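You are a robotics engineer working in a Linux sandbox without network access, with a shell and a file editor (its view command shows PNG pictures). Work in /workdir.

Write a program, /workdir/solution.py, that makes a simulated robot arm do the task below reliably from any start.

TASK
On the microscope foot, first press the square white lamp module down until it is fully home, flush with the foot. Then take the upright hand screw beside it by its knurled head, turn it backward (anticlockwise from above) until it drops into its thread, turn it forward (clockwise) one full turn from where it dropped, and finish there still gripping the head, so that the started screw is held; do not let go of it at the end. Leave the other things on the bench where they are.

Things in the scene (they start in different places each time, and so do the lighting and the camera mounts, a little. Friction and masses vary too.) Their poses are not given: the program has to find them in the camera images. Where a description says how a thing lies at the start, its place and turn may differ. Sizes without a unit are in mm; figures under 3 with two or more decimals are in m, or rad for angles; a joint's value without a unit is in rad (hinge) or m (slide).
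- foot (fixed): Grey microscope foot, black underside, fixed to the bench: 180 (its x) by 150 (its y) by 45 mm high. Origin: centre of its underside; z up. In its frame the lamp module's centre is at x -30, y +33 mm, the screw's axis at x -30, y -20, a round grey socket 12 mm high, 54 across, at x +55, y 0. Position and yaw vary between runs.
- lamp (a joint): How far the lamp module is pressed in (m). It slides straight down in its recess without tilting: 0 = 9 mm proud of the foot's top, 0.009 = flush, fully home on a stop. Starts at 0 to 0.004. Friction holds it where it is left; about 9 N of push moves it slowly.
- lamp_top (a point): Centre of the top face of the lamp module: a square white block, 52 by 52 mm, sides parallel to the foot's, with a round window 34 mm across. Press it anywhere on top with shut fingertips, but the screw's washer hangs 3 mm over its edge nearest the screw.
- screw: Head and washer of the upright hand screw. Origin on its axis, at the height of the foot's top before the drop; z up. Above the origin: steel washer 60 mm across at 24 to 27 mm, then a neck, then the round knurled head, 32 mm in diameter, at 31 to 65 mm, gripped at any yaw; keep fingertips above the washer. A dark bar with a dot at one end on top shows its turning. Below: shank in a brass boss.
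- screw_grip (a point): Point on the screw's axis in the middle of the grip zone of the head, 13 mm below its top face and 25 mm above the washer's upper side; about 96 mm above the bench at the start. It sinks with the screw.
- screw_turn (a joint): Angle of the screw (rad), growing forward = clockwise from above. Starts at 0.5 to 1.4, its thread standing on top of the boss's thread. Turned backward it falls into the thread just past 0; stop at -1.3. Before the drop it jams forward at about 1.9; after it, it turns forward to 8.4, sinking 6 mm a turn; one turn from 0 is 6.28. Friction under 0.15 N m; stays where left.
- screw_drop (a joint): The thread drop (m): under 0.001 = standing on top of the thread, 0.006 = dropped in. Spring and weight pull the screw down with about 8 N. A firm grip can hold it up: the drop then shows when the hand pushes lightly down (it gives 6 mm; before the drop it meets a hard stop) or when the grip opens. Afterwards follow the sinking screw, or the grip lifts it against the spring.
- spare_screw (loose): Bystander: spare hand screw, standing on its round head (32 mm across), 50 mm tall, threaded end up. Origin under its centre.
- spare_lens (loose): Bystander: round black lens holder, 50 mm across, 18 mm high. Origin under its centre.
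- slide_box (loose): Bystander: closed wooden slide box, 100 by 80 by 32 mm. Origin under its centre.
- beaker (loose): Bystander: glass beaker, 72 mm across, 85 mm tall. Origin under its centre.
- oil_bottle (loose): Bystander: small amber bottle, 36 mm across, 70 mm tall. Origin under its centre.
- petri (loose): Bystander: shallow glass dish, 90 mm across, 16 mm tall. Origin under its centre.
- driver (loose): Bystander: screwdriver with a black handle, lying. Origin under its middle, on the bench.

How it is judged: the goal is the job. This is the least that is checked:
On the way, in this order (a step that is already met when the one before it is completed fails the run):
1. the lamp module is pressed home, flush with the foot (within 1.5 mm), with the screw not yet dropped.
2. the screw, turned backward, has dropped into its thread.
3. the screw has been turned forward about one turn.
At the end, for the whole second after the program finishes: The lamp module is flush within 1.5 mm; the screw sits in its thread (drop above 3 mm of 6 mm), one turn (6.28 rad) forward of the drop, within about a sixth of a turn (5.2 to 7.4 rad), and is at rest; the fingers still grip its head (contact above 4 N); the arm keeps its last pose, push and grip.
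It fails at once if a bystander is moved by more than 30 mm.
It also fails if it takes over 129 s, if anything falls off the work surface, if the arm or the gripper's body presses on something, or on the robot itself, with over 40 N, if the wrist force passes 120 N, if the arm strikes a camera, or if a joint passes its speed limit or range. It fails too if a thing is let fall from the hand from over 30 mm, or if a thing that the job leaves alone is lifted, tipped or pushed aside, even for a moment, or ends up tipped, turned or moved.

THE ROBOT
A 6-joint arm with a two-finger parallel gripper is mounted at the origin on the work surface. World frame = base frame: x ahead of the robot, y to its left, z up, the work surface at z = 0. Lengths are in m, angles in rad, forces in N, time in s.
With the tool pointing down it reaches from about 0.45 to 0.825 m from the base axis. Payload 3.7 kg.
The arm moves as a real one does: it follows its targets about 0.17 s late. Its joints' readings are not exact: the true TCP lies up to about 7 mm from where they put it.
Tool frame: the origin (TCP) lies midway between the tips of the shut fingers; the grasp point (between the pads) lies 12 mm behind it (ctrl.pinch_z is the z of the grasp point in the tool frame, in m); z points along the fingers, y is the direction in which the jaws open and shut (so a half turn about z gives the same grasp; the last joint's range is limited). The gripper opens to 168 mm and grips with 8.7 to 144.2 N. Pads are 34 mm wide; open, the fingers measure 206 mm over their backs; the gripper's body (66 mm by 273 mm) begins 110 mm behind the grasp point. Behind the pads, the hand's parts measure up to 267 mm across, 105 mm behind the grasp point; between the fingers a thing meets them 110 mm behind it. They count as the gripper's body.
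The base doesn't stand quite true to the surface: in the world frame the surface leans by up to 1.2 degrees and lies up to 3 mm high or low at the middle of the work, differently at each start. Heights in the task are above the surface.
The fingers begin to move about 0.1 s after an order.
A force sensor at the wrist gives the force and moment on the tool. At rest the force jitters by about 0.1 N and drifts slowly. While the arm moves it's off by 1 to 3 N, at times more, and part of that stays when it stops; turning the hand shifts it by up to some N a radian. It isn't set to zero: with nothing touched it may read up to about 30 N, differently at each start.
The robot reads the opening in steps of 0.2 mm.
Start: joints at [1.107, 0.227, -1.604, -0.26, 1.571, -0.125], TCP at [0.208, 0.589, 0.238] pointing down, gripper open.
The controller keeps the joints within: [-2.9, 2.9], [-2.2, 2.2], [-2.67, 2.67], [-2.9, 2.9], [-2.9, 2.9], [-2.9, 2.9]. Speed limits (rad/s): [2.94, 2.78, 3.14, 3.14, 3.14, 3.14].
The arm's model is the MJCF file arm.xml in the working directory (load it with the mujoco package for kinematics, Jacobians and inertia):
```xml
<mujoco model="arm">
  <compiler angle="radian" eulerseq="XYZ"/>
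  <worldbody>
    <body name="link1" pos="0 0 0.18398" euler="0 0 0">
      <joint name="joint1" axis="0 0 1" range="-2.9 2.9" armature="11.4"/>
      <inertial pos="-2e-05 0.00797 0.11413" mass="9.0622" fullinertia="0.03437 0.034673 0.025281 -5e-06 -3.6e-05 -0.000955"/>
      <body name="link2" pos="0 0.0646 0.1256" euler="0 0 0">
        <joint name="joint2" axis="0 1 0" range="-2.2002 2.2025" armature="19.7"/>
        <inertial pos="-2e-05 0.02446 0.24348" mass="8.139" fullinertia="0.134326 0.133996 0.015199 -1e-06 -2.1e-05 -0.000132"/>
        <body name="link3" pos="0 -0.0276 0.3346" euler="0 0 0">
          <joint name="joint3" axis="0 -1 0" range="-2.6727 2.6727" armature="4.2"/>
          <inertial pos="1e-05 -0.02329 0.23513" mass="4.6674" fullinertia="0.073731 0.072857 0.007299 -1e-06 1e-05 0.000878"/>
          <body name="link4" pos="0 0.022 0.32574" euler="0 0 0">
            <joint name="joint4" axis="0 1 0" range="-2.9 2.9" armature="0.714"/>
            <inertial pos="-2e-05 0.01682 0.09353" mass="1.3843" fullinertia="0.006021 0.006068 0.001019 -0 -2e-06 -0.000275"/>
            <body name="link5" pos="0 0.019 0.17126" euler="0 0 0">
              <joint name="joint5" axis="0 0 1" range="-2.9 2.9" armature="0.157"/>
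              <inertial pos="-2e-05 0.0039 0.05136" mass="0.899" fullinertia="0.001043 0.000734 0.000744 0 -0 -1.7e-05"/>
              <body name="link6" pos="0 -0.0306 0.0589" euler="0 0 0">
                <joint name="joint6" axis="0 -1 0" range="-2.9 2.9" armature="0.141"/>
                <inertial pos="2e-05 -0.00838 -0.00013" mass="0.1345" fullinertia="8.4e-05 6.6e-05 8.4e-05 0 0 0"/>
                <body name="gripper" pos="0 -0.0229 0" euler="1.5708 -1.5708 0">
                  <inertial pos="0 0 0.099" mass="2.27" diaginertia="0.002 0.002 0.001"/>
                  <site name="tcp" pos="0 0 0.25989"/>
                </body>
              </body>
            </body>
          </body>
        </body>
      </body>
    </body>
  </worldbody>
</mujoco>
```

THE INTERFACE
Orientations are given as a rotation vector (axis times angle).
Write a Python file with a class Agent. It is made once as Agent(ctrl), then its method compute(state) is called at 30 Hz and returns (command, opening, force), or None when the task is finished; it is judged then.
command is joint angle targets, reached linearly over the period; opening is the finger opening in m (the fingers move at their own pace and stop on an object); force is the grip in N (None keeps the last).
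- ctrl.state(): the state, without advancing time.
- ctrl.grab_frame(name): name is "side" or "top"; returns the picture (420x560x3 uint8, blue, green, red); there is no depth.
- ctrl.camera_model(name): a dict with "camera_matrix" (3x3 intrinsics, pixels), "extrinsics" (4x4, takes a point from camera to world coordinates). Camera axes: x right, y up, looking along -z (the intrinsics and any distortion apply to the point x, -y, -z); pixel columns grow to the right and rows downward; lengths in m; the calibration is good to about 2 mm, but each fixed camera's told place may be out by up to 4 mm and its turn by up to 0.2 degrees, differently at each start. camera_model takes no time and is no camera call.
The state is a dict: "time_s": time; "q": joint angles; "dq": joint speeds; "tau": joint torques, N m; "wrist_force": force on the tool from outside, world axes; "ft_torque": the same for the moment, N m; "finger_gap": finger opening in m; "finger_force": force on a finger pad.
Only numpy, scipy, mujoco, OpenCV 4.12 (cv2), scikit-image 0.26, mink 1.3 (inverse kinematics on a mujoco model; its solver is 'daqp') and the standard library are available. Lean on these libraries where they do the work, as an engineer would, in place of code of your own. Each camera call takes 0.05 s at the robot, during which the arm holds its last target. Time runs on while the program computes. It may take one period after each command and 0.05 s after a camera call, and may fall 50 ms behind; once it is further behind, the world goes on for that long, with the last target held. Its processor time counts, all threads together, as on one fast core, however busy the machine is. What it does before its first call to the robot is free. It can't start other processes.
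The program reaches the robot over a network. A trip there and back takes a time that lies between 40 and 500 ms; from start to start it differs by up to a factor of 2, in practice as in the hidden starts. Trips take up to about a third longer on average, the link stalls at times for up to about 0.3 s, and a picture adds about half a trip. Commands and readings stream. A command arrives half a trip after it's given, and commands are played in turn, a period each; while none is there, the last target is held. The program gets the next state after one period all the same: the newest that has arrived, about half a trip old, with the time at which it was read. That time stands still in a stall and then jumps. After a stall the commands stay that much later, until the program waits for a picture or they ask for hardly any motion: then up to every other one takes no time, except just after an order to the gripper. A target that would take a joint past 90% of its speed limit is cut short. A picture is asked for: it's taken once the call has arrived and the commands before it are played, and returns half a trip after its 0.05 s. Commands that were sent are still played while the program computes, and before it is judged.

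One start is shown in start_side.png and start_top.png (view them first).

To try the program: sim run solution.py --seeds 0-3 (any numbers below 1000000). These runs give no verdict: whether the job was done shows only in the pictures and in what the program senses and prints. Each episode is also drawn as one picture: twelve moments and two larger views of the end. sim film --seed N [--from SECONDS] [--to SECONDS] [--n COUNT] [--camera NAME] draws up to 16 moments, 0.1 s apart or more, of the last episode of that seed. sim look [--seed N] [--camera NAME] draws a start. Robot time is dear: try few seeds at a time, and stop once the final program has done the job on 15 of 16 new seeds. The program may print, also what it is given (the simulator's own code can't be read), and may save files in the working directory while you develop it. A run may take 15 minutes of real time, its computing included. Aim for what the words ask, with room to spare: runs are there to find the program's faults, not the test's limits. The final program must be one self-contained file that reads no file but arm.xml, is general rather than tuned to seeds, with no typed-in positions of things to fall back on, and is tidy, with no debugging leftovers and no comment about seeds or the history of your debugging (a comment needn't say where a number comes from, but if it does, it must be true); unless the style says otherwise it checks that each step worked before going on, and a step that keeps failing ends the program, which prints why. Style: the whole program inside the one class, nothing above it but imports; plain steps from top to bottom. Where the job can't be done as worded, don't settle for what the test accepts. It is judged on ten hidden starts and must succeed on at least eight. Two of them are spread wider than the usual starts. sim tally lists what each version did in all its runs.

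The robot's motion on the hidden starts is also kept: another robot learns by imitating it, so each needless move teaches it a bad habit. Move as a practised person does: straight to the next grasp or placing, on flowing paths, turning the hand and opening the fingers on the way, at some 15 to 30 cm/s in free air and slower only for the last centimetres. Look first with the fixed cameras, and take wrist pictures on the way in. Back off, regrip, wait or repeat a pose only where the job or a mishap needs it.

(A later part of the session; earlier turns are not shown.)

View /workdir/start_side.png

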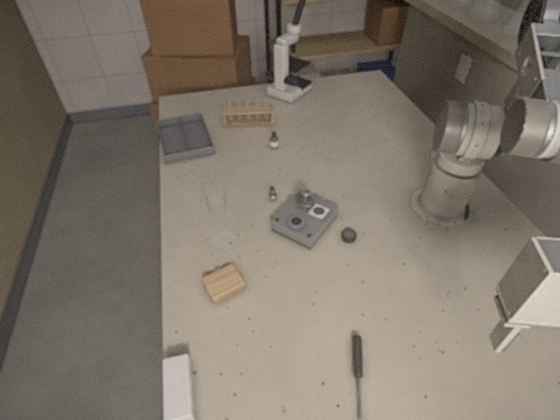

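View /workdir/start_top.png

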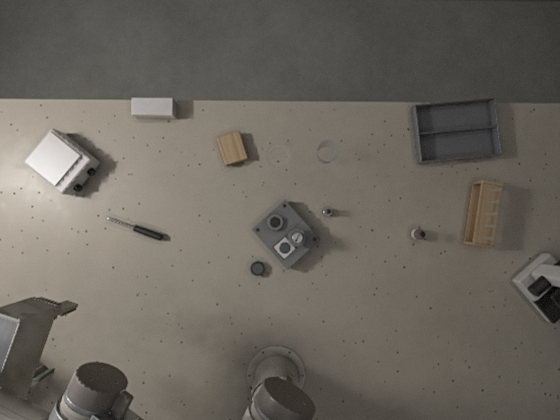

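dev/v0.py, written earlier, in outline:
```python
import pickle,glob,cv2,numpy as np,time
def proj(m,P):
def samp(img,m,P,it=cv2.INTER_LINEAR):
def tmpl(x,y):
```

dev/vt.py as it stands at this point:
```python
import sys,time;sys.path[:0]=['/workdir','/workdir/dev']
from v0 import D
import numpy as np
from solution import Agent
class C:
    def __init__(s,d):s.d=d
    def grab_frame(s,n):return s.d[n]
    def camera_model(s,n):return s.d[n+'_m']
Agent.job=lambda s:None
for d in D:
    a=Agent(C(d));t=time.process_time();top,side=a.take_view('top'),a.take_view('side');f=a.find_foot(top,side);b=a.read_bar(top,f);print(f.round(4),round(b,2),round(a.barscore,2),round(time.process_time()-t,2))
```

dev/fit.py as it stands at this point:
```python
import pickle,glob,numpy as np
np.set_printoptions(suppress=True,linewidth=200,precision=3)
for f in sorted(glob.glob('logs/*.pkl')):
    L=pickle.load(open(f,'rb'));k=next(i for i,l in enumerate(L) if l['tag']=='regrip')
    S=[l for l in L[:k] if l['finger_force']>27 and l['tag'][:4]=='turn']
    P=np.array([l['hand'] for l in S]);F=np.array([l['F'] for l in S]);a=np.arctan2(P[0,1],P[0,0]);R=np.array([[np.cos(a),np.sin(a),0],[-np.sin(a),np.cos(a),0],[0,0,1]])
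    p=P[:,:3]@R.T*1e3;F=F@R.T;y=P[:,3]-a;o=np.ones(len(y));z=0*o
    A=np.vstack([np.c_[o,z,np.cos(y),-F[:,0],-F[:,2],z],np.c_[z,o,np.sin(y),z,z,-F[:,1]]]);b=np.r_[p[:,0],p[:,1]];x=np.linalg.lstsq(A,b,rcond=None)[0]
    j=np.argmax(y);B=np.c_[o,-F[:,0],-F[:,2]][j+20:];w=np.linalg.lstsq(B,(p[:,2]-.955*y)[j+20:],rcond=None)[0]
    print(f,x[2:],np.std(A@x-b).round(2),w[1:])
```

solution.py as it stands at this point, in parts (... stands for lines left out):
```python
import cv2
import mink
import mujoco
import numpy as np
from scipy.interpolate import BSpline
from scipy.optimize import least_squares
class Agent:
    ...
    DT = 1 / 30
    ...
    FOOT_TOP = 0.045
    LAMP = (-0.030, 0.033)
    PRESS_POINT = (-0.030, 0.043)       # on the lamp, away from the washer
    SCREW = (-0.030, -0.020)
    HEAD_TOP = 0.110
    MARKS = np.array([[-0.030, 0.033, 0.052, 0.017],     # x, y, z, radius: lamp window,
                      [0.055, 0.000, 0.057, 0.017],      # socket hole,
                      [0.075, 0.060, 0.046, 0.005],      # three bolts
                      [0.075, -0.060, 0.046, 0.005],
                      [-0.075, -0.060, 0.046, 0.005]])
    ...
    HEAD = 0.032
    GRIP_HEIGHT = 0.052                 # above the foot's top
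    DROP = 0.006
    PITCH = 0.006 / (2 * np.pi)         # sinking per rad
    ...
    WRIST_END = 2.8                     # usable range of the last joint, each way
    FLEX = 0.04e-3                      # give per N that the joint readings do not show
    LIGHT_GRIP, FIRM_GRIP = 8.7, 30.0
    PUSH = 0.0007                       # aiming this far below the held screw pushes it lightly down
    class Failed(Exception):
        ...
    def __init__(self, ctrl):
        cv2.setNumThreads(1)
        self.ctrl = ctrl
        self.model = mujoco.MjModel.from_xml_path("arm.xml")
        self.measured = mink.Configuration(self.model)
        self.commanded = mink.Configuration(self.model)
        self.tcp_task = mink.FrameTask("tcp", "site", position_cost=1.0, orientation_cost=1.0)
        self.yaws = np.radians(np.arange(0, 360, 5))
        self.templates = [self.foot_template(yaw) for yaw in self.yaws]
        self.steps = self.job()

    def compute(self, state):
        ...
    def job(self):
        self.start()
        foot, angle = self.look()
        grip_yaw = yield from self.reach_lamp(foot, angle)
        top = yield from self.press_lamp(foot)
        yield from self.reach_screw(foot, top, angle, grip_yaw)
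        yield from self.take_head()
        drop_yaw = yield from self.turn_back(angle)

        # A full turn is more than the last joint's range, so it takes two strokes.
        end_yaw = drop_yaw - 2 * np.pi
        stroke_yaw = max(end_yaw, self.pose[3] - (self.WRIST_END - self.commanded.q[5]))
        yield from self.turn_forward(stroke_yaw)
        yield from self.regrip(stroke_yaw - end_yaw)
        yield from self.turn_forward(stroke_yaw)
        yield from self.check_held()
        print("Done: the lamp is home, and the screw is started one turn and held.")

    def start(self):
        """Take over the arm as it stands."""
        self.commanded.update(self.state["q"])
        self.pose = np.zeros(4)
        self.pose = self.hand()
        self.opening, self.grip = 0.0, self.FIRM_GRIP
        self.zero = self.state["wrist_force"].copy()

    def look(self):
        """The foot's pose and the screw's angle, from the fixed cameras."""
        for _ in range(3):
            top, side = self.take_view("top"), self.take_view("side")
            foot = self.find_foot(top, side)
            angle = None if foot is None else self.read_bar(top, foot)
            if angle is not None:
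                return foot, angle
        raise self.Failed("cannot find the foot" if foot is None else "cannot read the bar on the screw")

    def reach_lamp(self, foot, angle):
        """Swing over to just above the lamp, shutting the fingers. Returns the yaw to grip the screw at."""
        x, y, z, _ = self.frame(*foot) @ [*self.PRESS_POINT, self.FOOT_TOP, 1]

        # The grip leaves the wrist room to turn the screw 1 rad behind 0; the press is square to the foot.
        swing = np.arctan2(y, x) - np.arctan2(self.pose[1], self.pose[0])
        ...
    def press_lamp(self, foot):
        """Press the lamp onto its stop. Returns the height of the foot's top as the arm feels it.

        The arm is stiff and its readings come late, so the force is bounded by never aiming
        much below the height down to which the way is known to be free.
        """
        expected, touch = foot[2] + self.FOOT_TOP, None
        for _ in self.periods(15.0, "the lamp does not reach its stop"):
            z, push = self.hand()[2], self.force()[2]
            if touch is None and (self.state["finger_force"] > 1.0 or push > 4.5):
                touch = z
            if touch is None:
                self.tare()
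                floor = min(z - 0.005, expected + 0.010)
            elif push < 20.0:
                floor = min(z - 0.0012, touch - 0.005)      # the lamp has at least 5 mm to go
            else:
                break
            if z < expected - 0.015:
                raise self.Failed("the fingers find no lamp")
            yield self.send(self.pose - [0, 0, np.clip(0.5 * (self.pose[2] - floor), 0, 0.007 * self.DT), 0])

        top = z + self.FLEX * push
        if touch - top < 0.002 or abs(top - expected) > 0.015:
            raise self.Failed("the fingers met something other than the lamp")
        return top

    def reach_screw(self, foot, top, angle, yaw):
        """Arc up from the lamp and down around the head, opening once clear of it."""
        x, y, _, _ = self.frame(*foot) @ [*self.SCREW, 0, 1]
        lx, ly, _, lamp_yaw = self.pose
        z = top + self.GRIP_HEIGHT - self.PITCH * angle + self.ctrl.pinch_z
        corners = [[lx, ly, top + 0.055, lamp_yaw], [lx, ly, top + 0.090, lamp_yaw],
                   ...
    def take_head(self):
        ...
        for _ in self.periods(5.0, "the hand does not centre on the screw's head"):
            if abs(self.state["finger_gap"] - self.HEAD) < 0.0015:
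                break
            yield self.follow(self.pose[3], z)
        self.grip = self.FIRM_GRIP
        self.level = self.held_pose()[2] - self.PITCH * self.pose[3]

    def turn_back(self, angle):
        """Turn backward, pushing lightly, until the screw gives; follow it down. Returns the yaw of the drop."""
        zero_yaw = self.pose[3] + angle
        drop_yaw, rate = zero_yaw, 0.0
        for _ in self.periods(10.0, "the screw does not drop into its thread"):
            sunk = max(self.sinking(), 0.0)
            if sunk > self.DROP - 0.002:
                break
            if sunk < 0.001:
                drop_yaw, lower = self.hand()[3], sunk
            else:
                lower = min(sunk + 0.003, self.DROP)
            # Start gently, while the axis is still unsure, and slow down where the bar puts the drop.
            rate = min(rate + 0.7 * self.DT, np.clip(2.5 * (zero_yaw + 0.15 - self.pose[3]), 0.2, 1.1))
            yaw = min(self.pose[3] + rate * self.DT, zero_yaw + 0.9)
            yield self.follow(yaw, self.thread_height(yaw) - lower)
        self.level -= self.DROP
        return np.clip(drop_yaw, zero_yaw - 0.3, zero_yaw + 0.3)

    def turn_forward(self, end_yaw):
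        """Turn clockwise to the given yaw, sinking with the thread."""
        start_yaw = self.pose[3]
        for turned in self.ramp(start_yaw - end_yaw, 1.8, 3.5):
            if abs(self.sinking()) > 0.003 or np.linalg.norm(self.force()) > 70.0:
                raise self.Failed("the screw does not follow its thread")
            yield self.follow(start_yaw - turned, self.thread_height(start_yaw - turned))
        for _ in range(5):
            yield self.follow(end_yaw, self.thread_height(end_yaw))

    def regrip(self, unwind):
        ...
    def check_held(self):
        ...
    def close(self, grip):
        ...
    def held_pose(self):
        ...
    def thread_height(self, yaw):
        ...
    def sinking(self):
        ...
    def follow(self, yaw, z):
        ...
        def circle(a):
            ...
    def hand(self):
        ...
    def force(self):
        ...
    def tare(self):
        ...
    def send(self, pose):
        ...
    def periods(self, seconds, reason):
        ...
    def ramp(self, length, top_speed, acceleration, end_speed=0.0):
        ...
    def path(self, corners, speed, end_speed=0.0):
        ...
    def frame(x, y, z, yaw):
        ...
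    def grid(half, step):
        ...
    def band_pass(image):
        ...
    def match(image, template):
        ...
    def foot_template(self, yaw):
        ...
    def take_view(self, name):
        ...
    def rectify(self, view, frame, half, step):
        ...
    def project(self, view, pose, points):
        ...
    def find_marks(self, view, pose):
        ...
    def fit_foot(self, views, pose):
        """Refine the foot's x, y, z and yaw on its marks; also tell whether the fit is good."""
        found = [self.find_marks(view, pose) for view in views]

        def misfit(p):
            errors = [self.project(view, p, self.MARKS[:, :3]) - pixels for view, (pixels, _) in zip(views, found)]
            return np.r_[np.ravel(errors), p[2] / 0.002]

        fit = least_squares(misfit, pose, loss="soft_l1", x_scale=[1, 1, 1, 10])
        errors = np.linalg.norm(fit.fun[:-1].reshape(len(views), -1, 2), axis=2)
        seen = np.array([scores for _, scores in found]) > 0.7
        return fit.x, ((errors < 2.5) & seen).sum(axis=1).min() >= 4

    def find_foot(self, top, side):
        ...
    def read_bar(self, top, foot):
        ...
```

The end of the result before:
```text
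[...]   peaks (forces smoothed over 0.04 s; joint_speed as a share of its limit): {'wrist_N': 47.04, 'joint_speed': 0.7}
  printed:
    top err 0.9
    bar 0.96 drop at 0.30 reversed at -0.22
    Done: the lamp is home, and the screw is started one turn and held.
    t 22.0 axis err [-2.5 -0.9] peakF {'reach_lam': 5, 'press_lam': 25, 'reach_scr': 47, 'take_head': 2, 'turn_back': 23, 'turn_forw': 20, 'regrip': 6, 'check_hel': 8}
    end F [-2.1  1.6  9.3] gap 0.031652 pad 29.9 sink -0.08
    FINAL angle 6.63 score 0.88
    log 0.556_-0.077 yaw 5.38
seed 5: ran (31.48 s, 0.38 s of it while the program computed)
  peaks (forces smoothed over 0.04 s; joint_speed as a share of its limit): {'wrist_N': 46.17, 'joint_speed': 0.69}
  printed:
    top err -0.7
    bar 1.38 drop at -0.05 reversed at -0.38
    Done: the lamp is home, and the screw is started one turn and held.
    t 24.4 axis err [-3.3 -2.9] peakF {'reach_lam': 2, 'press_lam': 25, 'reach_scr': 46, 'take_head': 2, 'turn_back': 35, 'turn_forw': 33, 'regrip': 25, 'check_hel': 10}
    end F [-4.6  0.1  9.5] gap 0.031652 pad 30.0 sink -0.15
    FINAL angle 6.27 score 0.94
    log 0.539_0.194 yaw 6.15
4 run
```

```bash
cd /workdir; cat > dev/tb.py <<'E'
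import pickle,sys,numpy as np
np.set_printoptions(suppress=True,linewidth=220,formatter={'float':'{:6.1f}'.format})
for f in sys.argv[1:]:
  L=[l for l in pickle.load(open(f,'rb')) if l['tag']=='turn_back'];print(f)
  for l in L[::3]:print(f"{l['time_s']:.2f} cmd {l['pose'][3]-L[0]['pose'][3]:.2f} meas {l['hand'][3]-L[0]['pose'][3]:.2f} zc {l['pose'][2]*1e3:.1f} z {l['p'][2]*1e3:.1f} s {l['sink']*1e3:.1f}",l['F'],l['axis']*1e3)
E
python dev/tb.py logs/0.556_-0.077.pkl logs/0.586*pkl logs/0.578*pkl
```

```text
logs/0.556_-0.077.pkl
11.43 cmd 0.00 meas -0.00 zc 85.5 z 86.0 s -0.0 [ -12.0   13.1   14.6] [ 522.0  -64.8    0.3]
11.50 cmd 0.01 meas -0.00 zc 85.3 z 85.6 s 0.5 [  -7.4    7.1    9.5] [ 521.9  -64.6    0.4]
11.57 cmd 0.02 meas -0.00 zc 85.4 z 85.6 s 0.5 [  -8.1    6.5   10.0] [ 521.9  -64.6    0.4]
11.72 cmd 0.04 meas -0.00 zc 85.4 z 85.7 s 0.5 [  -7.8    6.6   10.1] [ 521.9  -64.6    0.4]
11.82 cmd 0.07 meas -0.00 zc 85.4 z 85.6 s 0.5 [  -7.9    6.5   10.2] [ 521.9  -64.6    0.4]
11.93 cmd 0.10 meas -0.00 zc 85.5 z 85.6 s 0.4 [  -9.5    6.7   11.5] [ 521.9  -64.5    0.4]
12.03 cmd 0.15 meas -0.00 zc 85.5 z 85.7 s 0.5 [  -8.4    4.1    9.2] [ 521.9  -64.5    0.4]
12.14 cmd 0.20 meas 0.00 zc 85.5 z 85.7 s 0.5 [  -7.5    3.0    8.5] [ 521.8  -64.5    0.4]
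12.22 cmd 0.25 meas 0.01 zc 85.5 z 85.7 s 0.6 [  -7.3    3.0    8.1] [ 521.8  -64.5    0.4]
12.33 cmd 0.31 meas 0.03 zc 85.6 z 85.7 s 0.5 [  -7.6    3.2    8.6] [ 521.7  -64.6    0.5]
12.43 cmd 0.39 meas 0.05 zc 85.6 z 85.7 s 0.6 [  -8.2    3.5    8.0] [ 521.5  -64.7    0.8]
12.54 cmd 0.46 meas 0.08 zc 85.7 z 85.7 s 0.6 [  -8.5    3.5    8.5] [ 521.1  -65.0    1.3]
12.62 cmd 0.55 meas 0.11 zc 85.9 z 85.7 s 0.5 [  -9.8    4.9    9.9] [ 520.7  -65.3    1.8]
12.74 cmd 0.64 meas 0.16 zc 85.9 z 85.7 s 0.5 [ -11.8    5.9   10.5] [ 520.2  -65.7    2.4]
12.84 cmd 0.74 meas 0.21 zc 86.1 z 85.8 s 0.5 [ -13.0    6.4   12.8] [ 519.9  -65.9    2.8]
12.93 cmd 0.82 meas 0.26 zc 86.1 z 85.8 s 0.5 [ -14.5    6.5   13.6] [ 519.7  -66.1    3.0]
13.04 cmd 0.89 meas 0.33 zc 86.2 z 85.8 s 0.5 [ -14.7    6.9   14.2] [ 519.6  -66.1    3.2]
13.12 cmd 0.94 meas 0.39 zc 86.2 z 85.8 s 0.5 [ -15.4    6.7   14.3] [ 519.6  -66.2    3.3]
13.18 cmd 0.98 meas 0.43 zc 86.1 z 85.8 s 0.7 [ -14.1    5.1   12.1] [ 519.6  -66.2    3.3]
13.34 cmd 1.01 meas 0.56 zc 86.0 z 85.9 s 0.8 [ -12.8    4.3   10.4] [ 519.5  -66.2    3.3]
13.43 cmd 1.03 meas 0.64 zc 84.3 z 85.9 s 1.0 [  -6.8    2.8    4.5] [ 519.6  -66.2    3.2]
13.53 cmd 1.05 meas 0.73 zc 82.7 z 86.0 s 1.1 [  -4.4    0.6    2.4] [ 519.6  -66.2    3.2]
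13.64 cmd 1.07 meas 0.82 zc 82.6 z 86.1 s 1.3 [  -1.1    0.2   -2.2] [ 519.6  -66.2    3.1]
13.74 cmd 1.09 meas 0.89 zc 82.5 z 86.2 s 1.4 [   1.8   -2.0   -3.8] [ 519.6  -66.2    3.0]
13.81 cmd 1.11 meas 0.92 zc 82.5 z 86.2 s 1.4 [   3.0   -2.4   -4.8] [ 519.6  -66.2    3.0]
13.93 cmd 1.13 meas 0.97 zc 82.5 z 86.2 s 1.5 [   2.6   -1.8   -3.8] [ 519.6  -66.2    3.0]
14.04 cmd 1.15 meas 1.01 zc 82.5 z 86.1 s 1.4 [  -1.0   -0.2   -0.7] [ 519.7  -66.2    3.0]
14.13 cmd 1.17 meas 1.03 zc 81.2 z 84.9 s 2.8 [   0.4   -1.6   -3.5] [ 519.7  -66.2    2.9]
logs/0.586_-0.124.pkl
14.53 cmd 0.00 meas 0.00 zc 79.5 z 79.8 s 0.0 [ -15.2   10.3   11.7] [ 561.2 -150.3    0.3]
14.67 cmd 0.01 meas 0.00 zc 79.3 z 80.1 s 0.2 [  -2.9    2.7   -2.0] [ 561.2 -150.2    0.3]
14.78 cmd 0.02 meas -0.00 zc 79.3 z 80.1 s 0.2 [  -2.6    3.2   -1.9] [ 561.1 -150.2    0.3]
14.83 cmd 0.04 meas -0.00 zc 79.4 z 80.1 s 0.2 [  -2.9    3.2   -2.0] [ 561.1 -150.2    0.3]
14.93 cmd 0.07 meas -0.00 zc 79.4 z 80.1 s 0.2 [  -2.3    3.1   -2.0] [ 561.1 -150.1    0.3]
15.03 cmd 0.10 meas -0.00 zc 79.4 z 80.1 s 0.2 [  -2.2    3.0   -2.4] [ 561.1 -150.1    0.3]
15.12 cmd 0.15 meas -0.00 zc 79.4 z 80.1 s 0.3 [  -0.9    2.3   -2.8] [ 561.1 -150.1    0.3]
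15.26 cmd 0.20 meas -0.00 zc 79.5 z 80.1 s 0.2 [  -4.1    3.9   -1.5] [ 561.1 -150.1    0.3]
15.36 cmd 0.25 meas 0.00 zc 79.7 z 79.9 s 0.1 [  -7.7    5.3    5.3] [ 561.1 -150.1    0.3]
15.45 cmd 0.31 meas 0.01 zc 79.7 z 79.9 s 0.1 [  -8.4    5.4    5.7] [ 561.0 -150.1    0.4]
15.57 cmd 0.38 meas 0.03 zc 79.8 z 79.9 s 0.1 [  -8.9    5.6    6.6] [ 560.9 -150.2    0.6]
15.63 cmd 0.46 meas 0.05 zc 79.9 z 79.8 s 0.1 [  -9.0    6.3    8.4] [ 560.7 -150.4    0.9]
15.73 cmd 0.54 meas 0.08 zc 79.9 z 79.8 s 0.1 [ -10.1    6.3    9.4] [ 560.4 -150.7    1.3]
15.84 cmd 0.60 meas 0.11 zc 80.0 z 79.8 s 0.1 [ -12.5    7.1   11.1] [ 560.0 -151.2    1.9]
15.95 cmd 0.64 meas 0.15 zc 80.1 z 79.7 s 0.1 [ -14.7    8.3   14.0] [ 559.6 -151.7    2.5]
16.06 cmd 0.67 meas 0.20 zc 80.0 z 79.7 s 0.2 [ -18.3    9.0   14.9] [ 559.3 -152.0    3.0]
16.18 cmd 0.70 meas 0.27 zc 79.9 z 79.6 s 0.4 [ -17.9    9.1   14.6] [ 559.1 -152.3    3.3]
16.23 cmd 0.72 meas 0.30 zc 79.9 z 79.5 s 0.4 [ -18.4    9.3   16.3] [ 559.0 -152.4    3.4]
16.32 cmd 0.74 meas 0.36 zc 79.9 z 79.6 s 0.4 [ -20.2    9.8   16.8] [ 558.9 -152.5    3.5]
16.43 cmd 0.76 meas 0.44 zc 79.4 z 79.4 s 0.9 [ -17.9    8.4   10.4] [ 558.9 -152.5    3.5]
16.55 cmd 0.78 meas 0.53 zc 76.9 z 79.3 s 1.1 [ -13.3    7.4    8.3] [ 558.9 -152.5    3.5]
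16.68 cmd 0.80 meas 0.60 zc 75.3 z 79.1 s 2.0 [  -1.8    3.9   -6.2] [ 558.9 -152.4    3.5]
16.77 cmd 0.82 meas 0.64 zc 75.2 z 79.1 s 2.1 [   0.8    3.5   -7.3] [ 559.0 -152.4    3.5]
16.87 cmd 0.84 meas 0.67 zc 75.3 z 79.1 s 2.1 [   1.9    3.4   -8.1] [ 559.0 -152.3    3.5]
16.96 cmd 0.86 meas 0.70 zc 75.4 z 79.2 s 2.0 [   2.4    3.2   -7.1] [ 559.0 -152.3    3.6]
17.07 cmd 0.88 meas 0.73 zc 75.6 z 79.5 s 1.8 [   1.9    2.8   -7.3] [ 559.0 -152.3    3.6]
17.18 cmd 0.90 meas 0.75 zc 75.6 z 79.5 s 1.8 [   1.3    3.1   -8.2] [ 559.0 -152.3    3.6]
17.20 cmd 0.92 meas 0.75 zc 75.7 z 79.5 s 1.8 [   0.1    3.2   -7.4] [ 559.0 -152.3    3.6]
17.29 cmd 0.94 meas 0.77 zc 74.9 z 78.7 s 2.6 [  -1.8    2.6   -7.4] [ 559.0 -152.3    3.6]
logs/0.578_-0.119.pkl
13.38 cmd 0.00 meas -0.00 zc 80.8 z 81.5 s 0.0 [ -13.4   13.4   15.0] [ 541.7 -118.3    0.7]
13.46 cmd 0.01 meas -0.00 zc 81.3 z 81.4 s 0.1 [ -10.2   11.7   15.2] [ 541.7 -118.3    0.7]
13.53 cmd 0.02 meas -0.00 zc 81.3 z 81.4 s 0.1 [  -9.6   11.8   14.9] [ 541.7 -118.3    0.7]
13.63 cmd 0.04 meas -0.00 zc 81.3 z 81.4 s 0.1 [  -9.1   11.8   14.8] [ 541.7 -118.2    0.7]
13.78 cmd 0.07 meas -0.00 zc 81.3 z 81.4 s 0.1 [  -9.2   12.1   14.8] [ 541.7 -118.2    0.7]
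13.87 cmd 0.10 meas -0.00 zc 81.4 z 81.4 s 0.1 [  -9.2   11.9   14.7] [ 541.8 -118.2    0.7]
13.94 cmd 0.15 meas -0.00 zc 81.4 z 81.4 s 0.1 [ -11.2   11.6   14.6] [ 541.7 -118.2    0.7]
14.03 cmd 0.20 meas -0.00 zc 81.4 z 81.4 s 0.2 [ -10.9    9.8   13.2] [ 541.7 -118.2    0.7]
14.17 cmd 0.25 meas 0.00 zc 81.3 z 81.5 s 0.4 [  -6.0    4.8    6.5] [ 541.7 -118.2    0.8]
14.28 cmd 0.31 meas 0.02 zc 81.3 z 81.5 s 0.4 [  -7.0    4.9    6.4] [ 541.5 -118.2    1.0]
14.38 cmd 0.38 meas 0.04 zc 81.5 z 81.5 s 0.3 [  -8.2    6.9    9.5] [ 541.0 -118.4    1.5]
14.47 cmd 0.46 meas 0.06 zc 81.6 z 81.5 s 0.2 [ -10.6    8.7   10.7] [ 539.9 -118.9    2.7]
14.56 cmd 0.55 meas 0.09 zc 81.7 z 81.5 s 0.2 [ -12.9   10.7   12.3] [ 538.4 -119.6    4.4]
14.67 cmd 0.64 meas 0.14 zc 81.8 z 81.4 s 0.1 [ -15.6   13.3   16.0] [ 536.5 -120.4    6.5]
14.77 cmd 0.73 meas 0.18 zc 82.0 z 81.4 s 0.1 [ -20.4   15.6   20.5] [ 534.9 -121.2    8.3]
14.87 cmd 0.84 meas 0.23 zc 82.2 z 81.3 s -0.1 [ -25.0   18.0   26.5] [ 533.8 -121.8    9.7]
14.96 cmd 0.93 meas 0.29 zc 82.3 z 81.4 s -0.3 [ -29.5   20.1   31.5] [ 533.2 -122.1   10.4]
15.07 cmd 1.01 meas 0.37 zc 82.3 z 81.6 s -0.5 [ -29.4   22.4   32.6] [ 533.2 -122.1   10.6]
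15.18 cmd 1.06 meas 0.44 zc 82.4 z 81.7 s -0.5 [ -29.7   24.7   32.9] [ 533.2 -122.0   10.8]
15.26 cmd 1.11 meas 0.51 zc 82.4 z 81.7 s -0.5 [ -30.8   22.3   32.4] [ 533.2 -122.0   11.1]
15.38 cmd 1.14 meas 0.61 zc 82.5 z 81.8 s -0.2 [ -25.9   18.7   28.2] [ 533.0 -122.0   11.4]
15.46 cmd 1.16 meas 0.69 zc 82.5 z 81.9 s -0.0 [ -21.3   14.9   21.3] [ 532.9 -122.1   11.6]
15.56 cmd 1.18 meas 0.78 zc 82.3 z 82.0 s 0.2 [ -16.8   11.8   15.9] [ 532.8 -122.2   11.8]
15.64 cmd 1.20 meas 0.86 zc 82.2 z 82.1 s 0.4 [ -11.7    9.0   10.7] [ 532.6 -122.3   11.9]
15.76 cmd 1.22 meas 0.96 zc 82.1 z 82.2 s 0.5 [ -10.2    9.2    9.1] [ 532.6 -122.3   12.0]
15.88 cmd 1.24 meas 1.03 zc 82.0 z 82.2 s 0.5 [ -10.7    7.6    7.9] [ 532.5 -122.4   12.1]
15.97 cmd 1.26 meas 1.08 zc 81.9 z 82.2 s 0.7 [  -9.3    5.7    6.9] [ 532.4 -122.4   12.2]
16.07 cmd 1.28 meas 1.12 zc 81.8 z 82.1 s 0.9 [  -8.1    5.2    4.1] [ 532.4 -122.5   12.2]
16.18 cmd 1.30 meas 1.15 zc 81.7 z 82.2 s 0.9 [  -6.5    4.0    2.2] [ 532.4 -122.5   12.3]
16.26 cmd 1.32 meas 1.17 zc 81.7 z 82.2 s 1.0 [  -5.9    3.5    1.8] [ 532.3 -122.5   12.3]
16.29 cmd 1.34 meas 1.18 zc 81.7 z 82.1 s 1.0 [  -5.7    3.6    2.5] [ 532.3 -122.5   12.4]
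16.46 cmd 1.36 meas 1.21 zc 80.9 z 82.0 s 1.1 [  -6.3    3.3    3.4] [ 532.3 -122.5   12.4]
16.57 cmd 1.38 meas 1.23 zc 78.6 z 82.0 s 1.1 [  -5.7    2.3    3.6] [ 532.3 -122.5   12.4]
16.67 cmd 1.40 meas 1.25 zc 78.4 z 81.9 s 1.3 [  -5.1    2.1    2.5] [ 532.3 -122.5   12.5]
16.74 cmd 1.42 meas 1.27 zc 78.1 z 81.7 s 1.6 [  -2.8    0.8   -1.5] [ 532.2 -122.5   12.5]
16.79 cmd 1.44 meas 1.28 zc 77.7 z 81.5 s 2.1 [   0.2    0.1   -7.2] [ 532.2 -122.4   12.5]
16.97 cmd 1.46 meas 1.31 zc 77.4 z 81.2 s 2.4 [   1.3   -0.1   -8.0] [ 532.2 -122.4   12.6]
17.07 cmd 1.48 meas 1.34 zc 77.5 z 81.4 s 2.3 [   0.9    0.9   -7.8] [ 532.2 -122.4   12.6]
17.12 cmd 1.50 meas 1.35 zc 77.5 z 81.4 s 2.3 [  -0.8    1.3   -8.2] [ 532.2 -122.4   12.6]
17.19 cmd 1.52 meas 1.36 zc 77.3 z 81.2 s 2.5 [  -3.2    1.4   -7.4] [ 532.2 -122.4   12.6]
```

```bash
cd /workdir; python - <<'E'
s=open('solution.py').read()
a=s.index("    def turn_back(self");b=s.index("    def turn_forward(")
s=s[:a]+'''    def turn_back(self, angle):
        """Turn backward, pushing lightly, until the screw gives way downward. Returns the yaw of the drop."""
        bar_yaw = self.pose[3] + angle + 0.05       # where the bar puts the drop: just past 0
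        drop_yaw, rate = bar_yaw, 0.0
        for _ in self.periods(10.0, "the screw does not drop into its thread"):
            sunk = max(self.sinking(), 0.0)
            if sunk > self.DROP / 2:
                break
            if sunk < 0.0015 and self.force()[2] > 2.0:     # still standing on the thread
                drop_yaw = max(drop_yaw, self.hand()[3])

            # Start gently, while the axis is still unsure; slow down and feel for the give near the drop.
            rate = min(rate + 0.7 * self.DT, np.clip(2.5 * (bar_yaw + 0.25 - self.pose[3]), 0.15, 1.1))
            yaw = min(self.pose[3] + rate * self.DT, bar_yaw + 0.85)
            lower = sunk + (0.002 if yaw > bar_yaw + 0.1 else 0.0)
            yield self.follow(yaw, self.thread_height(yaw) - lower)
        self.level -= self.DROP
        return drop_yaw

'''+s[b:]
s=s.replace("abs(self.sinking()) > 0.003 or","abs(self.sinking()) > 0.004 or")
open('solution.py','w').write(s)
E
mkdir -p old; mv logs/* old/; cat solution.py dev/wrap.txt > dev/t.py; sim run dev/t.py --seeds 6-11 | grep -v drawn
```

```text
seed 6: ran (29.95 s, 0.38 s of it while the program computed)
  peaks (forces smoothed over 0.04 s; joint_speed as a share of its limit): {'wrist_N': 40.0, 'joint_speed': 0.69}
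  printed:
    top err -0.0
    bar 0.64 drop at -0.05 reversed at -0.34
    Done: the lamp is home, and the screw is started one turn and held.
    t 22.6 axis err [-2.7 -1.7] peakF {'reach_lam': 2, 'press_lam': 22, 'reach_scr': 40, 'take_head': 2, 'turn_back': 24, 'turn_forw': 28, 'regrip': 19, 'check_hel': 14}
    end F [-6.6  0.2  8. ] gap 0.031652 pad 29.9 sink -0.01
    FINAL angle 6.19 score 0.93
    log 0.630_0.031 yaw 5.93
seed 7: ran (26.0 s, 0.38 s of it while the program computed)
  peaks (forces smoothed over 0.04 s; joint_speed as a share of its limit): {'wrist_N': 33.11, 'joint_speed': 0.69}
  printed:
    top err 2.0
    bar 0.94 drop at -0.05 reversed at -0.30
    Done: the lamp is home, and the screw is started one turn and held.
    t 19.6 axis err [-2.5 -1.6] peakF {'reach_lam': 2, 'press_lam': 24, 'reach_scr': 34, 'take_head': 2, 'turn_back': 24, 'turn_forw': 19, 'regrip': 16, 'check_hel': 12}
    end F [-6.2 -3.7  9. ] gap 0.031652 pad 30.0 sink -0.17
    FINAL angle 6.23 score 0.91
    log 0.592_0.212 yaw 5.67
seed 8: ran (29.96 s, 0.34 s of it while the program computed)
  peaks (forces smoothed over 0.04 s; joint_speed as a share of its limit): {'wrist_N': 70.28, 'joint_speed': 0.69}
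  printed:
    top err -4.1
    bar 0.90 drop at -0.05 reversed at -0.32
    Done: the lamp is home, and the screw is started one turn and held.
    t 23.2 axis err [-2.7 -1. ] peakF {'reach_lam': 3, 'press_lam': 24, 'reach_scr': 71, 'take_head': 21, 'turn_back': 28, 'turn_forw': 25, 'regrip': 14, 'check_hel': 16}
    end F [-7.2 -3.7 12.7] gap 0.031652 pad 30.0 sink -0.22
    FINAL angle 6.29 score 0.92
    log 0.442_0.163 yaw 0.38
seed 9: ran (30.8 s, 0.38 s of it while the program computed)
  peaks (forces smoothed over 0.04 s; joint_speed as a share of its limit): {'wrist_N': 68.14, 'joint_speed': 0.69}
  printed:
    top err -0.2
    bar 0.88 drop at -0.05 reversed at -0.32
    Done: the lamp is home, and the screw is started one turn and held.
    t 23.7 axis err [-7.3 -5.1] peakF {'reach_lam': 2, 'press_lam': 21, 'reach_scr': 69, 'take_head': 29, 'turn_back': 58, 'turn_forw': 29, 'regrip': 18, 'check_hel': 19}
    end F [-10.2   0.1  13.3] gap 0.031652 pad 29.9 sink -0.14
    FINAL angle 6.35 score 0.97
    log 0.484_0.020 yaw 0.75
seed 10: ran (30.42 s, 0.36 s of it while the program computed)
  peaks (forces smoothed over 0.04 s; joint_speed as a share of its limit): {'wrist_N': 50.69, 'joint_speed': 0.69}
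  printed:
    top err 0.6
    bar 1.40 drop at -0.05 reversed at -0.31
    Done: the lamp is home, and the screw is started one turn and held.
    t 23.4 axis err [-3.4 -1.4] peakF {'reach_lam': 3, 'press_lam': 24, 'reach_scr': 51, 'take_head': 2, 'turn_back': 33, 'turn_forw': 26, 'regrip': 15, 'check_hel': 4}
    end F [-0.6  0.5  8.4] gap 0.031652 pad 30.0 sink -0.04
    FINAL angle 6.21 score 0.97
    log 0.586_-0.132 yaw 5.86
seed 11: ran (28.25 s, 0.35 s of it while the program computed)
  peaks (forces smoothed over 0.04 s; joint_speed as a share of its limit): {'wrist_N': 41.0, 'joint_speed': 0.69}
  printed:
    top err -5.3
    bar 1.06 drop at -0.05 reversed at -0.29
    Done: the lamp is home, and the screw is started one turn and held.
    t 21.6 axis err [-3.3 -1.8] peakF {'reach_lam': 4, 'press_lam': 24, 'reach_scr': 41, 'take_head': 15, 'turn_back': 25, 'turn_forw': 20, 'regrip': 11, 'check_hel': 8}
    end F [-5.7 -0.   8.8] gap 0.031652 pad 30.0 sink -0.13
    FINAL angle 6.25 score 0.93
    log 0.608_0.045 yaw 5.61
6 run
```

```bash
cd /workdir; python - <<'E'
s=open('solution.py').read()
def R(a,b):
    global s
    assert s.count(a)==1,a
    s=s.replace(a,b)
R("    FLEX = ","    CAMERA_TO_ARM = (-0.004, -0.002, 0, 0)   # measured mean offset of the arm's readings from the cameras\n    FLEX = ")
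R("return foot, angle\n","return foot + self.CAMERA_TO_ARM, angle\n")
R("""        expected, touch = foot[2] + self.FOOT_TOP, None
""","""        expected, touch = foot[2] + self.FOOT_TOP, None
        lead = 0.002 * np.hypot(*self.pose[:2])     # about 1 mm; less near the base, where the arm is stiffer
""")
R("min(z - 0.005, expected + 0.010)","min(z - 0.0045, expected + 0.010)")
R("floor = min(z - 0.0012, touch - 0.005)      # the lamp has at least 5 mm to go","floor = min(z - lead, touch - 0.0045)       # the lamp has at least 5 mm to go")
R("max(end_yaw, self.pose[3] - (self.WRIST_END - self.commanded.q[5]))","self.pose[3] - (self.WRIST_END - self.commanded.q[5])")
R("""        self.pose = np.zeros(4)
""","")
R("""        self.steps = self.job()
""","""        self.pose = np.zeros(4)     # the hand's last commanded pose
        self.zero = None            # the force sensor's reading with nothing touched
        self.axis = None            # the screw's x and y, and the hand's offset from it along the pads
        self.axis_cov = None
        self.level = None           # the hand's height on the held screw, taken back along the thread to yaw 0
        self.steps = self.job()
""")
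R("""        seen = np.array([scores for _, scores in found]) > 0.7
        return fit.x, ((errors < 2.5) & seen).sum(axis=1).min() >= 4
""","""        seen = (np.array([scores for _, scores in found]) > 0.7) & (errors < 2.5)
        return fit.x, seen[0, :2].all() and seen[0].sum() >= 4 and seen.sum(axis=1).min() >= 3
""")
R('"""Refine the foot\'s x, y, z and yaw on its marks; also tell whether the fit is good."""','"""Refine the foot\'s x, y, z and yaw on its marks (top view first); also tell whether the fit is good."""')
open('solution.py','w').write(s)
w=open('dev/wrap.txt').read()
w=w.replace("self.foot, self.ang = _A.look(self); return self.foot, self.ang","f, a = _A.look(self); self.foot = f - self.CAMERA_TO_ARM; return f, a")
w=w.replace("print(f'top err {(t-f[2]-.045)*1e3:.1f}')","print(f'top err {(t-f[2]-.045)*1e3:.1f} travel', round(1e3*(next(l['p'][2] for l in self.log if l['tag']=='press_lamp' and l['finger_force']>1)-t),1))")
open('dev/wrap.txt','w').write(w)
E
cat > dev/vt.py <<'E'
import sys,time,copy;sys.path[:0]=['/workdir','/workdir/dev']
from v0 import D
import numpy as np,cv2
from scipy.spatial.transform import Rotation as Rot
from solution import Agent
class C:
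    def __init__(s,d):s.d=d
    def grab_frame(s,n):return s.d[n]
    def camera_model(s,n):return s.d[n+'_m']
rng=np.random.default_rng(0);a=Agent(None);false=0;E=[];miss=0
for d in D:
    a.ctrl=C(d);f,b=a.look();V=[a.take_view('top'),a.take_view('side')]
    L=a.frame(*f)@[*a.LAMP,0,1]
    for k in (1,2,3):
        y=f[3]+k*np.pi/2;o=a.frame(0,0,0,y)@[*a.LAMP,0,1];false+=a.fit_foot(V,np.r_[L[:2]-o[:2],0,y])[1]
    for k in range(3):
        e=copy.deepcopy(d)
        for n in('top','side'):
            e[n]=np.clip(e[n]*rng.choice([.45,1.45])+rng.normal(0,4,e[n].shape),0,255).astype(np.uint8)
            u=rng.normal(size=(2,3));u/=np.linalg.norm(u,axis=1)[:,None];X=e[n+'_m']['extrinsics'];X[:3,3]+=u[0]*.003;X[:3,:3]=Rot.from_rotvec(u[1]*.0025).as_matrix()@X[:3,:3]
        a.ctrl=C(e)
        try:g,c=a.look();E.append(np.r_[(g-f)[:3]*1e3,np.sin(g[3]-f[3]),c-b])
        except Exception as x:miss+=1;print(x)
print('false accepts',false,'missed',miss,'worst',np.abs(E).max(0).round(2))
import pickle,glob
for f in glob.glob('logs/*.pkl'):
    L=[l for l in pickle.load(open(f,'rb')) if l['tag']!='after'];q=np.array([l['q'] for l in L]);print(f,q.min(0).round(2),q.max(0).round(2))
E
python dev/vt.py; mv logs/* old/; cat solution.py dev/wrap.txt > dev/t.py; sim run dev/t.py --seeds 12-15 | grep -v drawn
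```

```text
false accepts 0 missed 0 worst [4.87 5.71 8.15 0.02 0.08]
logs/0.630_0.031.pkl [-0.1   0.23 -1.98 -0.84  1.57 -2.23] [ 1.11  0.53 -1.6  -0.26  1.57  2.79]
logs/0.586_-0.132.pkl [-0.39  0.16 -2.08 -0.9   1.57 -2.22] [ 1.11  0.45 -1.6  -0.26  1.57  2.79]
logs/0.442_0.163.pkl [ 0.12 -0.22 -2.5  -1.07  1.57 -2.3 ] [ 1.11  0.23 -1.6  -0.26  1.57  2.79]
logs/0.592_0.212.pkl [ 0.23  0.23 -1.97 -0.78  1.57 -2.14] [ 1.11  0.58 -1.58 -0.26  1.57  2.79]
logs/0.484_0.020.pkl [-0.23 -0.24 -2.52 -1.07  1.57 -2.25] [ 1.11  0.23 -1.6  -0.26  1.58  2.77]
logs/0.608_0.045.pkl [-0.06  0.22 -2.06 -0.86  1.57 -2.16] [ 1.11  0.54 -1.6  -0.26  1.57  2.79]
seed 12: stopped at 1.03 s: the program stopped with an error, or used up its computing time (1.03 s)
  peaks (forces smoothed over 0.04 s; joint_speed as a share of its limit): {'wrist_N': 0.03, 'joint_speed': 0.0}
  printed:
    Traceback (most recent call last):
      File "/workdir/dev/t.py", line 66, in compute
        return next(self.steps, None)
      File "/workdir/dev/t.py", line 452, in job
        axis=getattr(self,'axis',np.zeros(3)).copy(), sink=self.sinking() if hasattr(self,'level') else 0, foot=self.foot))
             ^^^^^^^^^^^^^^^^^^^^^^^^^^^^^^^^^^^^^
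    AttributeError: 'NoneType' object has no attribute 'copy'
    log 0.599_0.285 yaw 6.15
seed 13: stopped at 1.44 s: the program stopped with an error, or used up its computing time (1.44 s)
  peaks (forces smoothed over 0.04 s; joint_speed as a share of its limit): {'wrist_N': 0.04, 'joint_speed': 0.0}
  printed:
    Traceback (most recent call last):
      File "/workdir/dev/t.py", line 66, in compute
        return next(self.steps, None)
      File "/workdir/dev/t.py", line 452, in job
        axis=getattr(self,'axis',np.zeros(3)).copy(), sink=self.sinking() if hasattr(self,'level') else 0, foot=self.foot))
             ^^^^^^^^^^^^^^^^^^^^^^^^^^^^^^^^^^^^^
    AttributeError: 'NoneType' object has no attribute 'copy'
    log 0.501_0.169 yaw -0.01
seed 14: stopped at 1.36 s: the program stopped with an error, or used up its computing time (1.36 s)
  peaks (forces smoothed over 0.04 s; joint_speed as a share of its limit): {'wrist_N': 0.02, 'joint_speed': 0.0}
  printed:
    Traceback (most recent call last):
      File "/workdir/dev/t.py", line 66, in compute
        return next(self.steps, None)
      File "/workdir/dev/t.py", line 452, in job
        axis=getattr(self,'axis',np.zeros(3)).copy(), sink=self.sinking() if hasattr(self,'level') else 0, foot=self.foot))
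             ^^^^^^^^^^^^^^^^^^^^^^^^^^^^^^^^^^^^^
    AttributeError: 'NoneType' object has no attribute 'copy'
    log 0.661_-0.015 yaw 0.37
seed 15: stopped at 0.99 s: the program stopped with an error, or used up its computing time (0.99 s)
  peaks (forces smoothed over 0.04 s; joint_speed as a share of its limit): {'wrist_N': 0.04, 'joint_speed': 0.0}
  printed:
    Traceback (most recent call last):
      File "/workdir/dev/t.py", line 66, in compute
        return next(self.steps, None)
      File "/workdir/dev/t.py", line 452, in job
        axis=getattr(self,'axis',np.zeros(3)).copy(), sink=self.sinking() if hasattr(self,'level') else 0, foot=self.foot))
             ^^^^^^^^^^^^^^^^^^^^^^^^^^^^^^^^^^^^^
    AttributeError: 'NoneType' object has no attribute 'copy'
    log 0.468_0.158 yaw 5.68
4 run
```

```bash
cd /workdir; sed -i "s/axis=getattr(self,'axis',np.zeros(3)).copy(), sink=self.sinking() if hasattr(self,'level') else 0/axis=np.zeros(3) if self.axis is None else self.axis.copy(), sink=0 if self.level is None else self.sinking()/" dev/wrap.txt; rm logs/*; cat solution.py dev/wrap.txt > dev/t.py; sim run dev/t.py --seeds 12-15 | grep -v drawn
python - <<'E'
import pickle,glob,numpy as np,sys
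sys.path.insert(0,'.')
from solution import Agent
# clearance of the fingers (34 wide, 19 thick) from head and washer on the free moves
for f in glob.glob('logs/*.pkl'):
    L=pickle.load(open(f,'rb'));c=L[-1]['axis'][:2];top=min(l['p'][2] for l in L);o={}
    for l in L:
        if l['tag'] in('reach_lamp','press_lamp','reach_screw','take_head') and (l['tag']!='take_head' or l['p'][2]>top+.043):
            x,y,z,a=l['hand'];d=c-[x,y];u=abs(d@[np.cos(a),np.sin(a)]);v=abs(d@[-np.sin(a),np.cos(a)]);g=l['finger_gap']/2
            h=np.hypot(max(u-.017,0),max(g-v,v-g-.019,0))
            for n,r,zz in(('head',.016,.065),('washer',.03,.027)):o[n]=min(o.get(n,1),np.hypot(max(h-r,0),max(z-top-zz,0)))
    print(f,{k:round(v*1e3,1) for k,v in o.items()})
E
```

```text
seed 12: ran (27.35 s, 0.46 s of it while the program computed)
  peaks (forces smoothed over 0.04 s; joint_speed as a share of its limit): {'wrist_N': 36.39, 'joint_speed': 0.68}
  printed:
    top err -5.3 travel 4.7
    bar 1.22 drop at -0.05 reversed at -0.27
    Done: the lamp is home, and the screw is started one turn and held.
    t 20.6 axis err [-2.9 -5.6] peakF {'reach_lam': 3, 'press_lam': 24, 'reach_scr': 37, 'take_head': 6, 'turn_back': 25, 'turn_forw': 16, 'regrip': 11, 'check_hel': 8}
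    end F [-6.1 -2.7  5.4] gap 0.031652 pad 30.0 sink -0.11
    FINAL angle 6.27 score 0.96
    log 0.599_0.285 yaw 6.15
seed 13: ran (28.92 s, 0.53 s of it while the program computed)
  peaks (forces smoothed over 0.04 s; joint_speed as a share of its limit): {'wrist_N': 45.1, 'joint_speed': 0.69}
  printed:
    top err -2.5 travel 4.3
    bar 1.38 drop at -0.05 reversed at -0.33
    Done: the lamp is home, and the screw is started one turn and held.
    t 21.9 axis err [-2.5 -2.9] peakF {'reach_lam': 2, 'press_lam': 24, 'reach_scr': 46, 'take_head': 4, 'turn_back': 19, 'turn_forw': 23, 'regrip': 17, 'check_hel': 6}
    end F [-1.8 -0.4 10.7] gap 0.031652 pad 30.0 sink -0.24
    FINAL angle 6.21 score 0.88
    log 0.501_0.169 yaw -0.01
seed 14: ran (30.33 s, 0.31 s of it while the program computed)
  peaks (forces smoothed over 0.04 s; joint_speed as a share of its limit): {'wrist_N': 40.96, 'joint_speed': 0.69}
  printed:
    top err -4.5 travel 6.4
    bar 1.00 drop at -0.05 reversed at -0.29
    Done: the lamp is home, and the screw is started one turn and held.
    t 23.4 axis err [-3.4 -4.3] peakF {'reach_lam': 3, 'press_lam': 25, 'reach_scr': 41, 'take_head': 10, 'turn_back': 28, 'turn_forw': 16, 'regrip': 12, 'check_hel': 7}
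    end F [-6.6  0.3  4.4] gap 0.031652 pad 30.0 sink -0.06
    FINAL angle 6.25 score 0.95
    log 0.661_-0.015 yaw 0.37
seed 15: ran (27.16 s, 0.35 s of it while the program computed)
  peaks (forces smoothed over 0.04 s; joint_speed as a share of its limit): {'wrist_N': 43.27, 'joint_speed': 0.69}
  printed:
    top err -2.1 travel 6.5
    bar 1.38 drop at -0.05 reversed at -0.28
    Done: the lamp is home, and the screw is started one turn and held.
    t 21.0 axis err [-0.7 -5.5] peakF {'reach_lam': 2, 'press_lam': 24, 'reach_scr': 44, 'take_head': 19, 'turn_back': 19, 'turn_forw': 21, 'regrip': 16, 'check_hel': 6}
    end F [-6.2 -0.6  5.9] gap 0.031652 pad 30.0 sink -0.14
    FINAL angle 6.25 score 0.93
    log 0.468_0.158 yaw 5.68
4 run
logs/0.599_0.285.pkl {'head': np.float64(16.3), 'washer': np.float64(16.6)}
logs/0.501_0.169.pkl {'head': np.float64(14.9), 'washer': np.float64(13.2)}
logs/0.468_0.158.pkl {'head': np.float64(13.2), 'washer': np.float64(15.0)}
logs/0.661_-0.015.pkl {'head': np.float64(16.2), 'washer': np.float64(14.8)}
```

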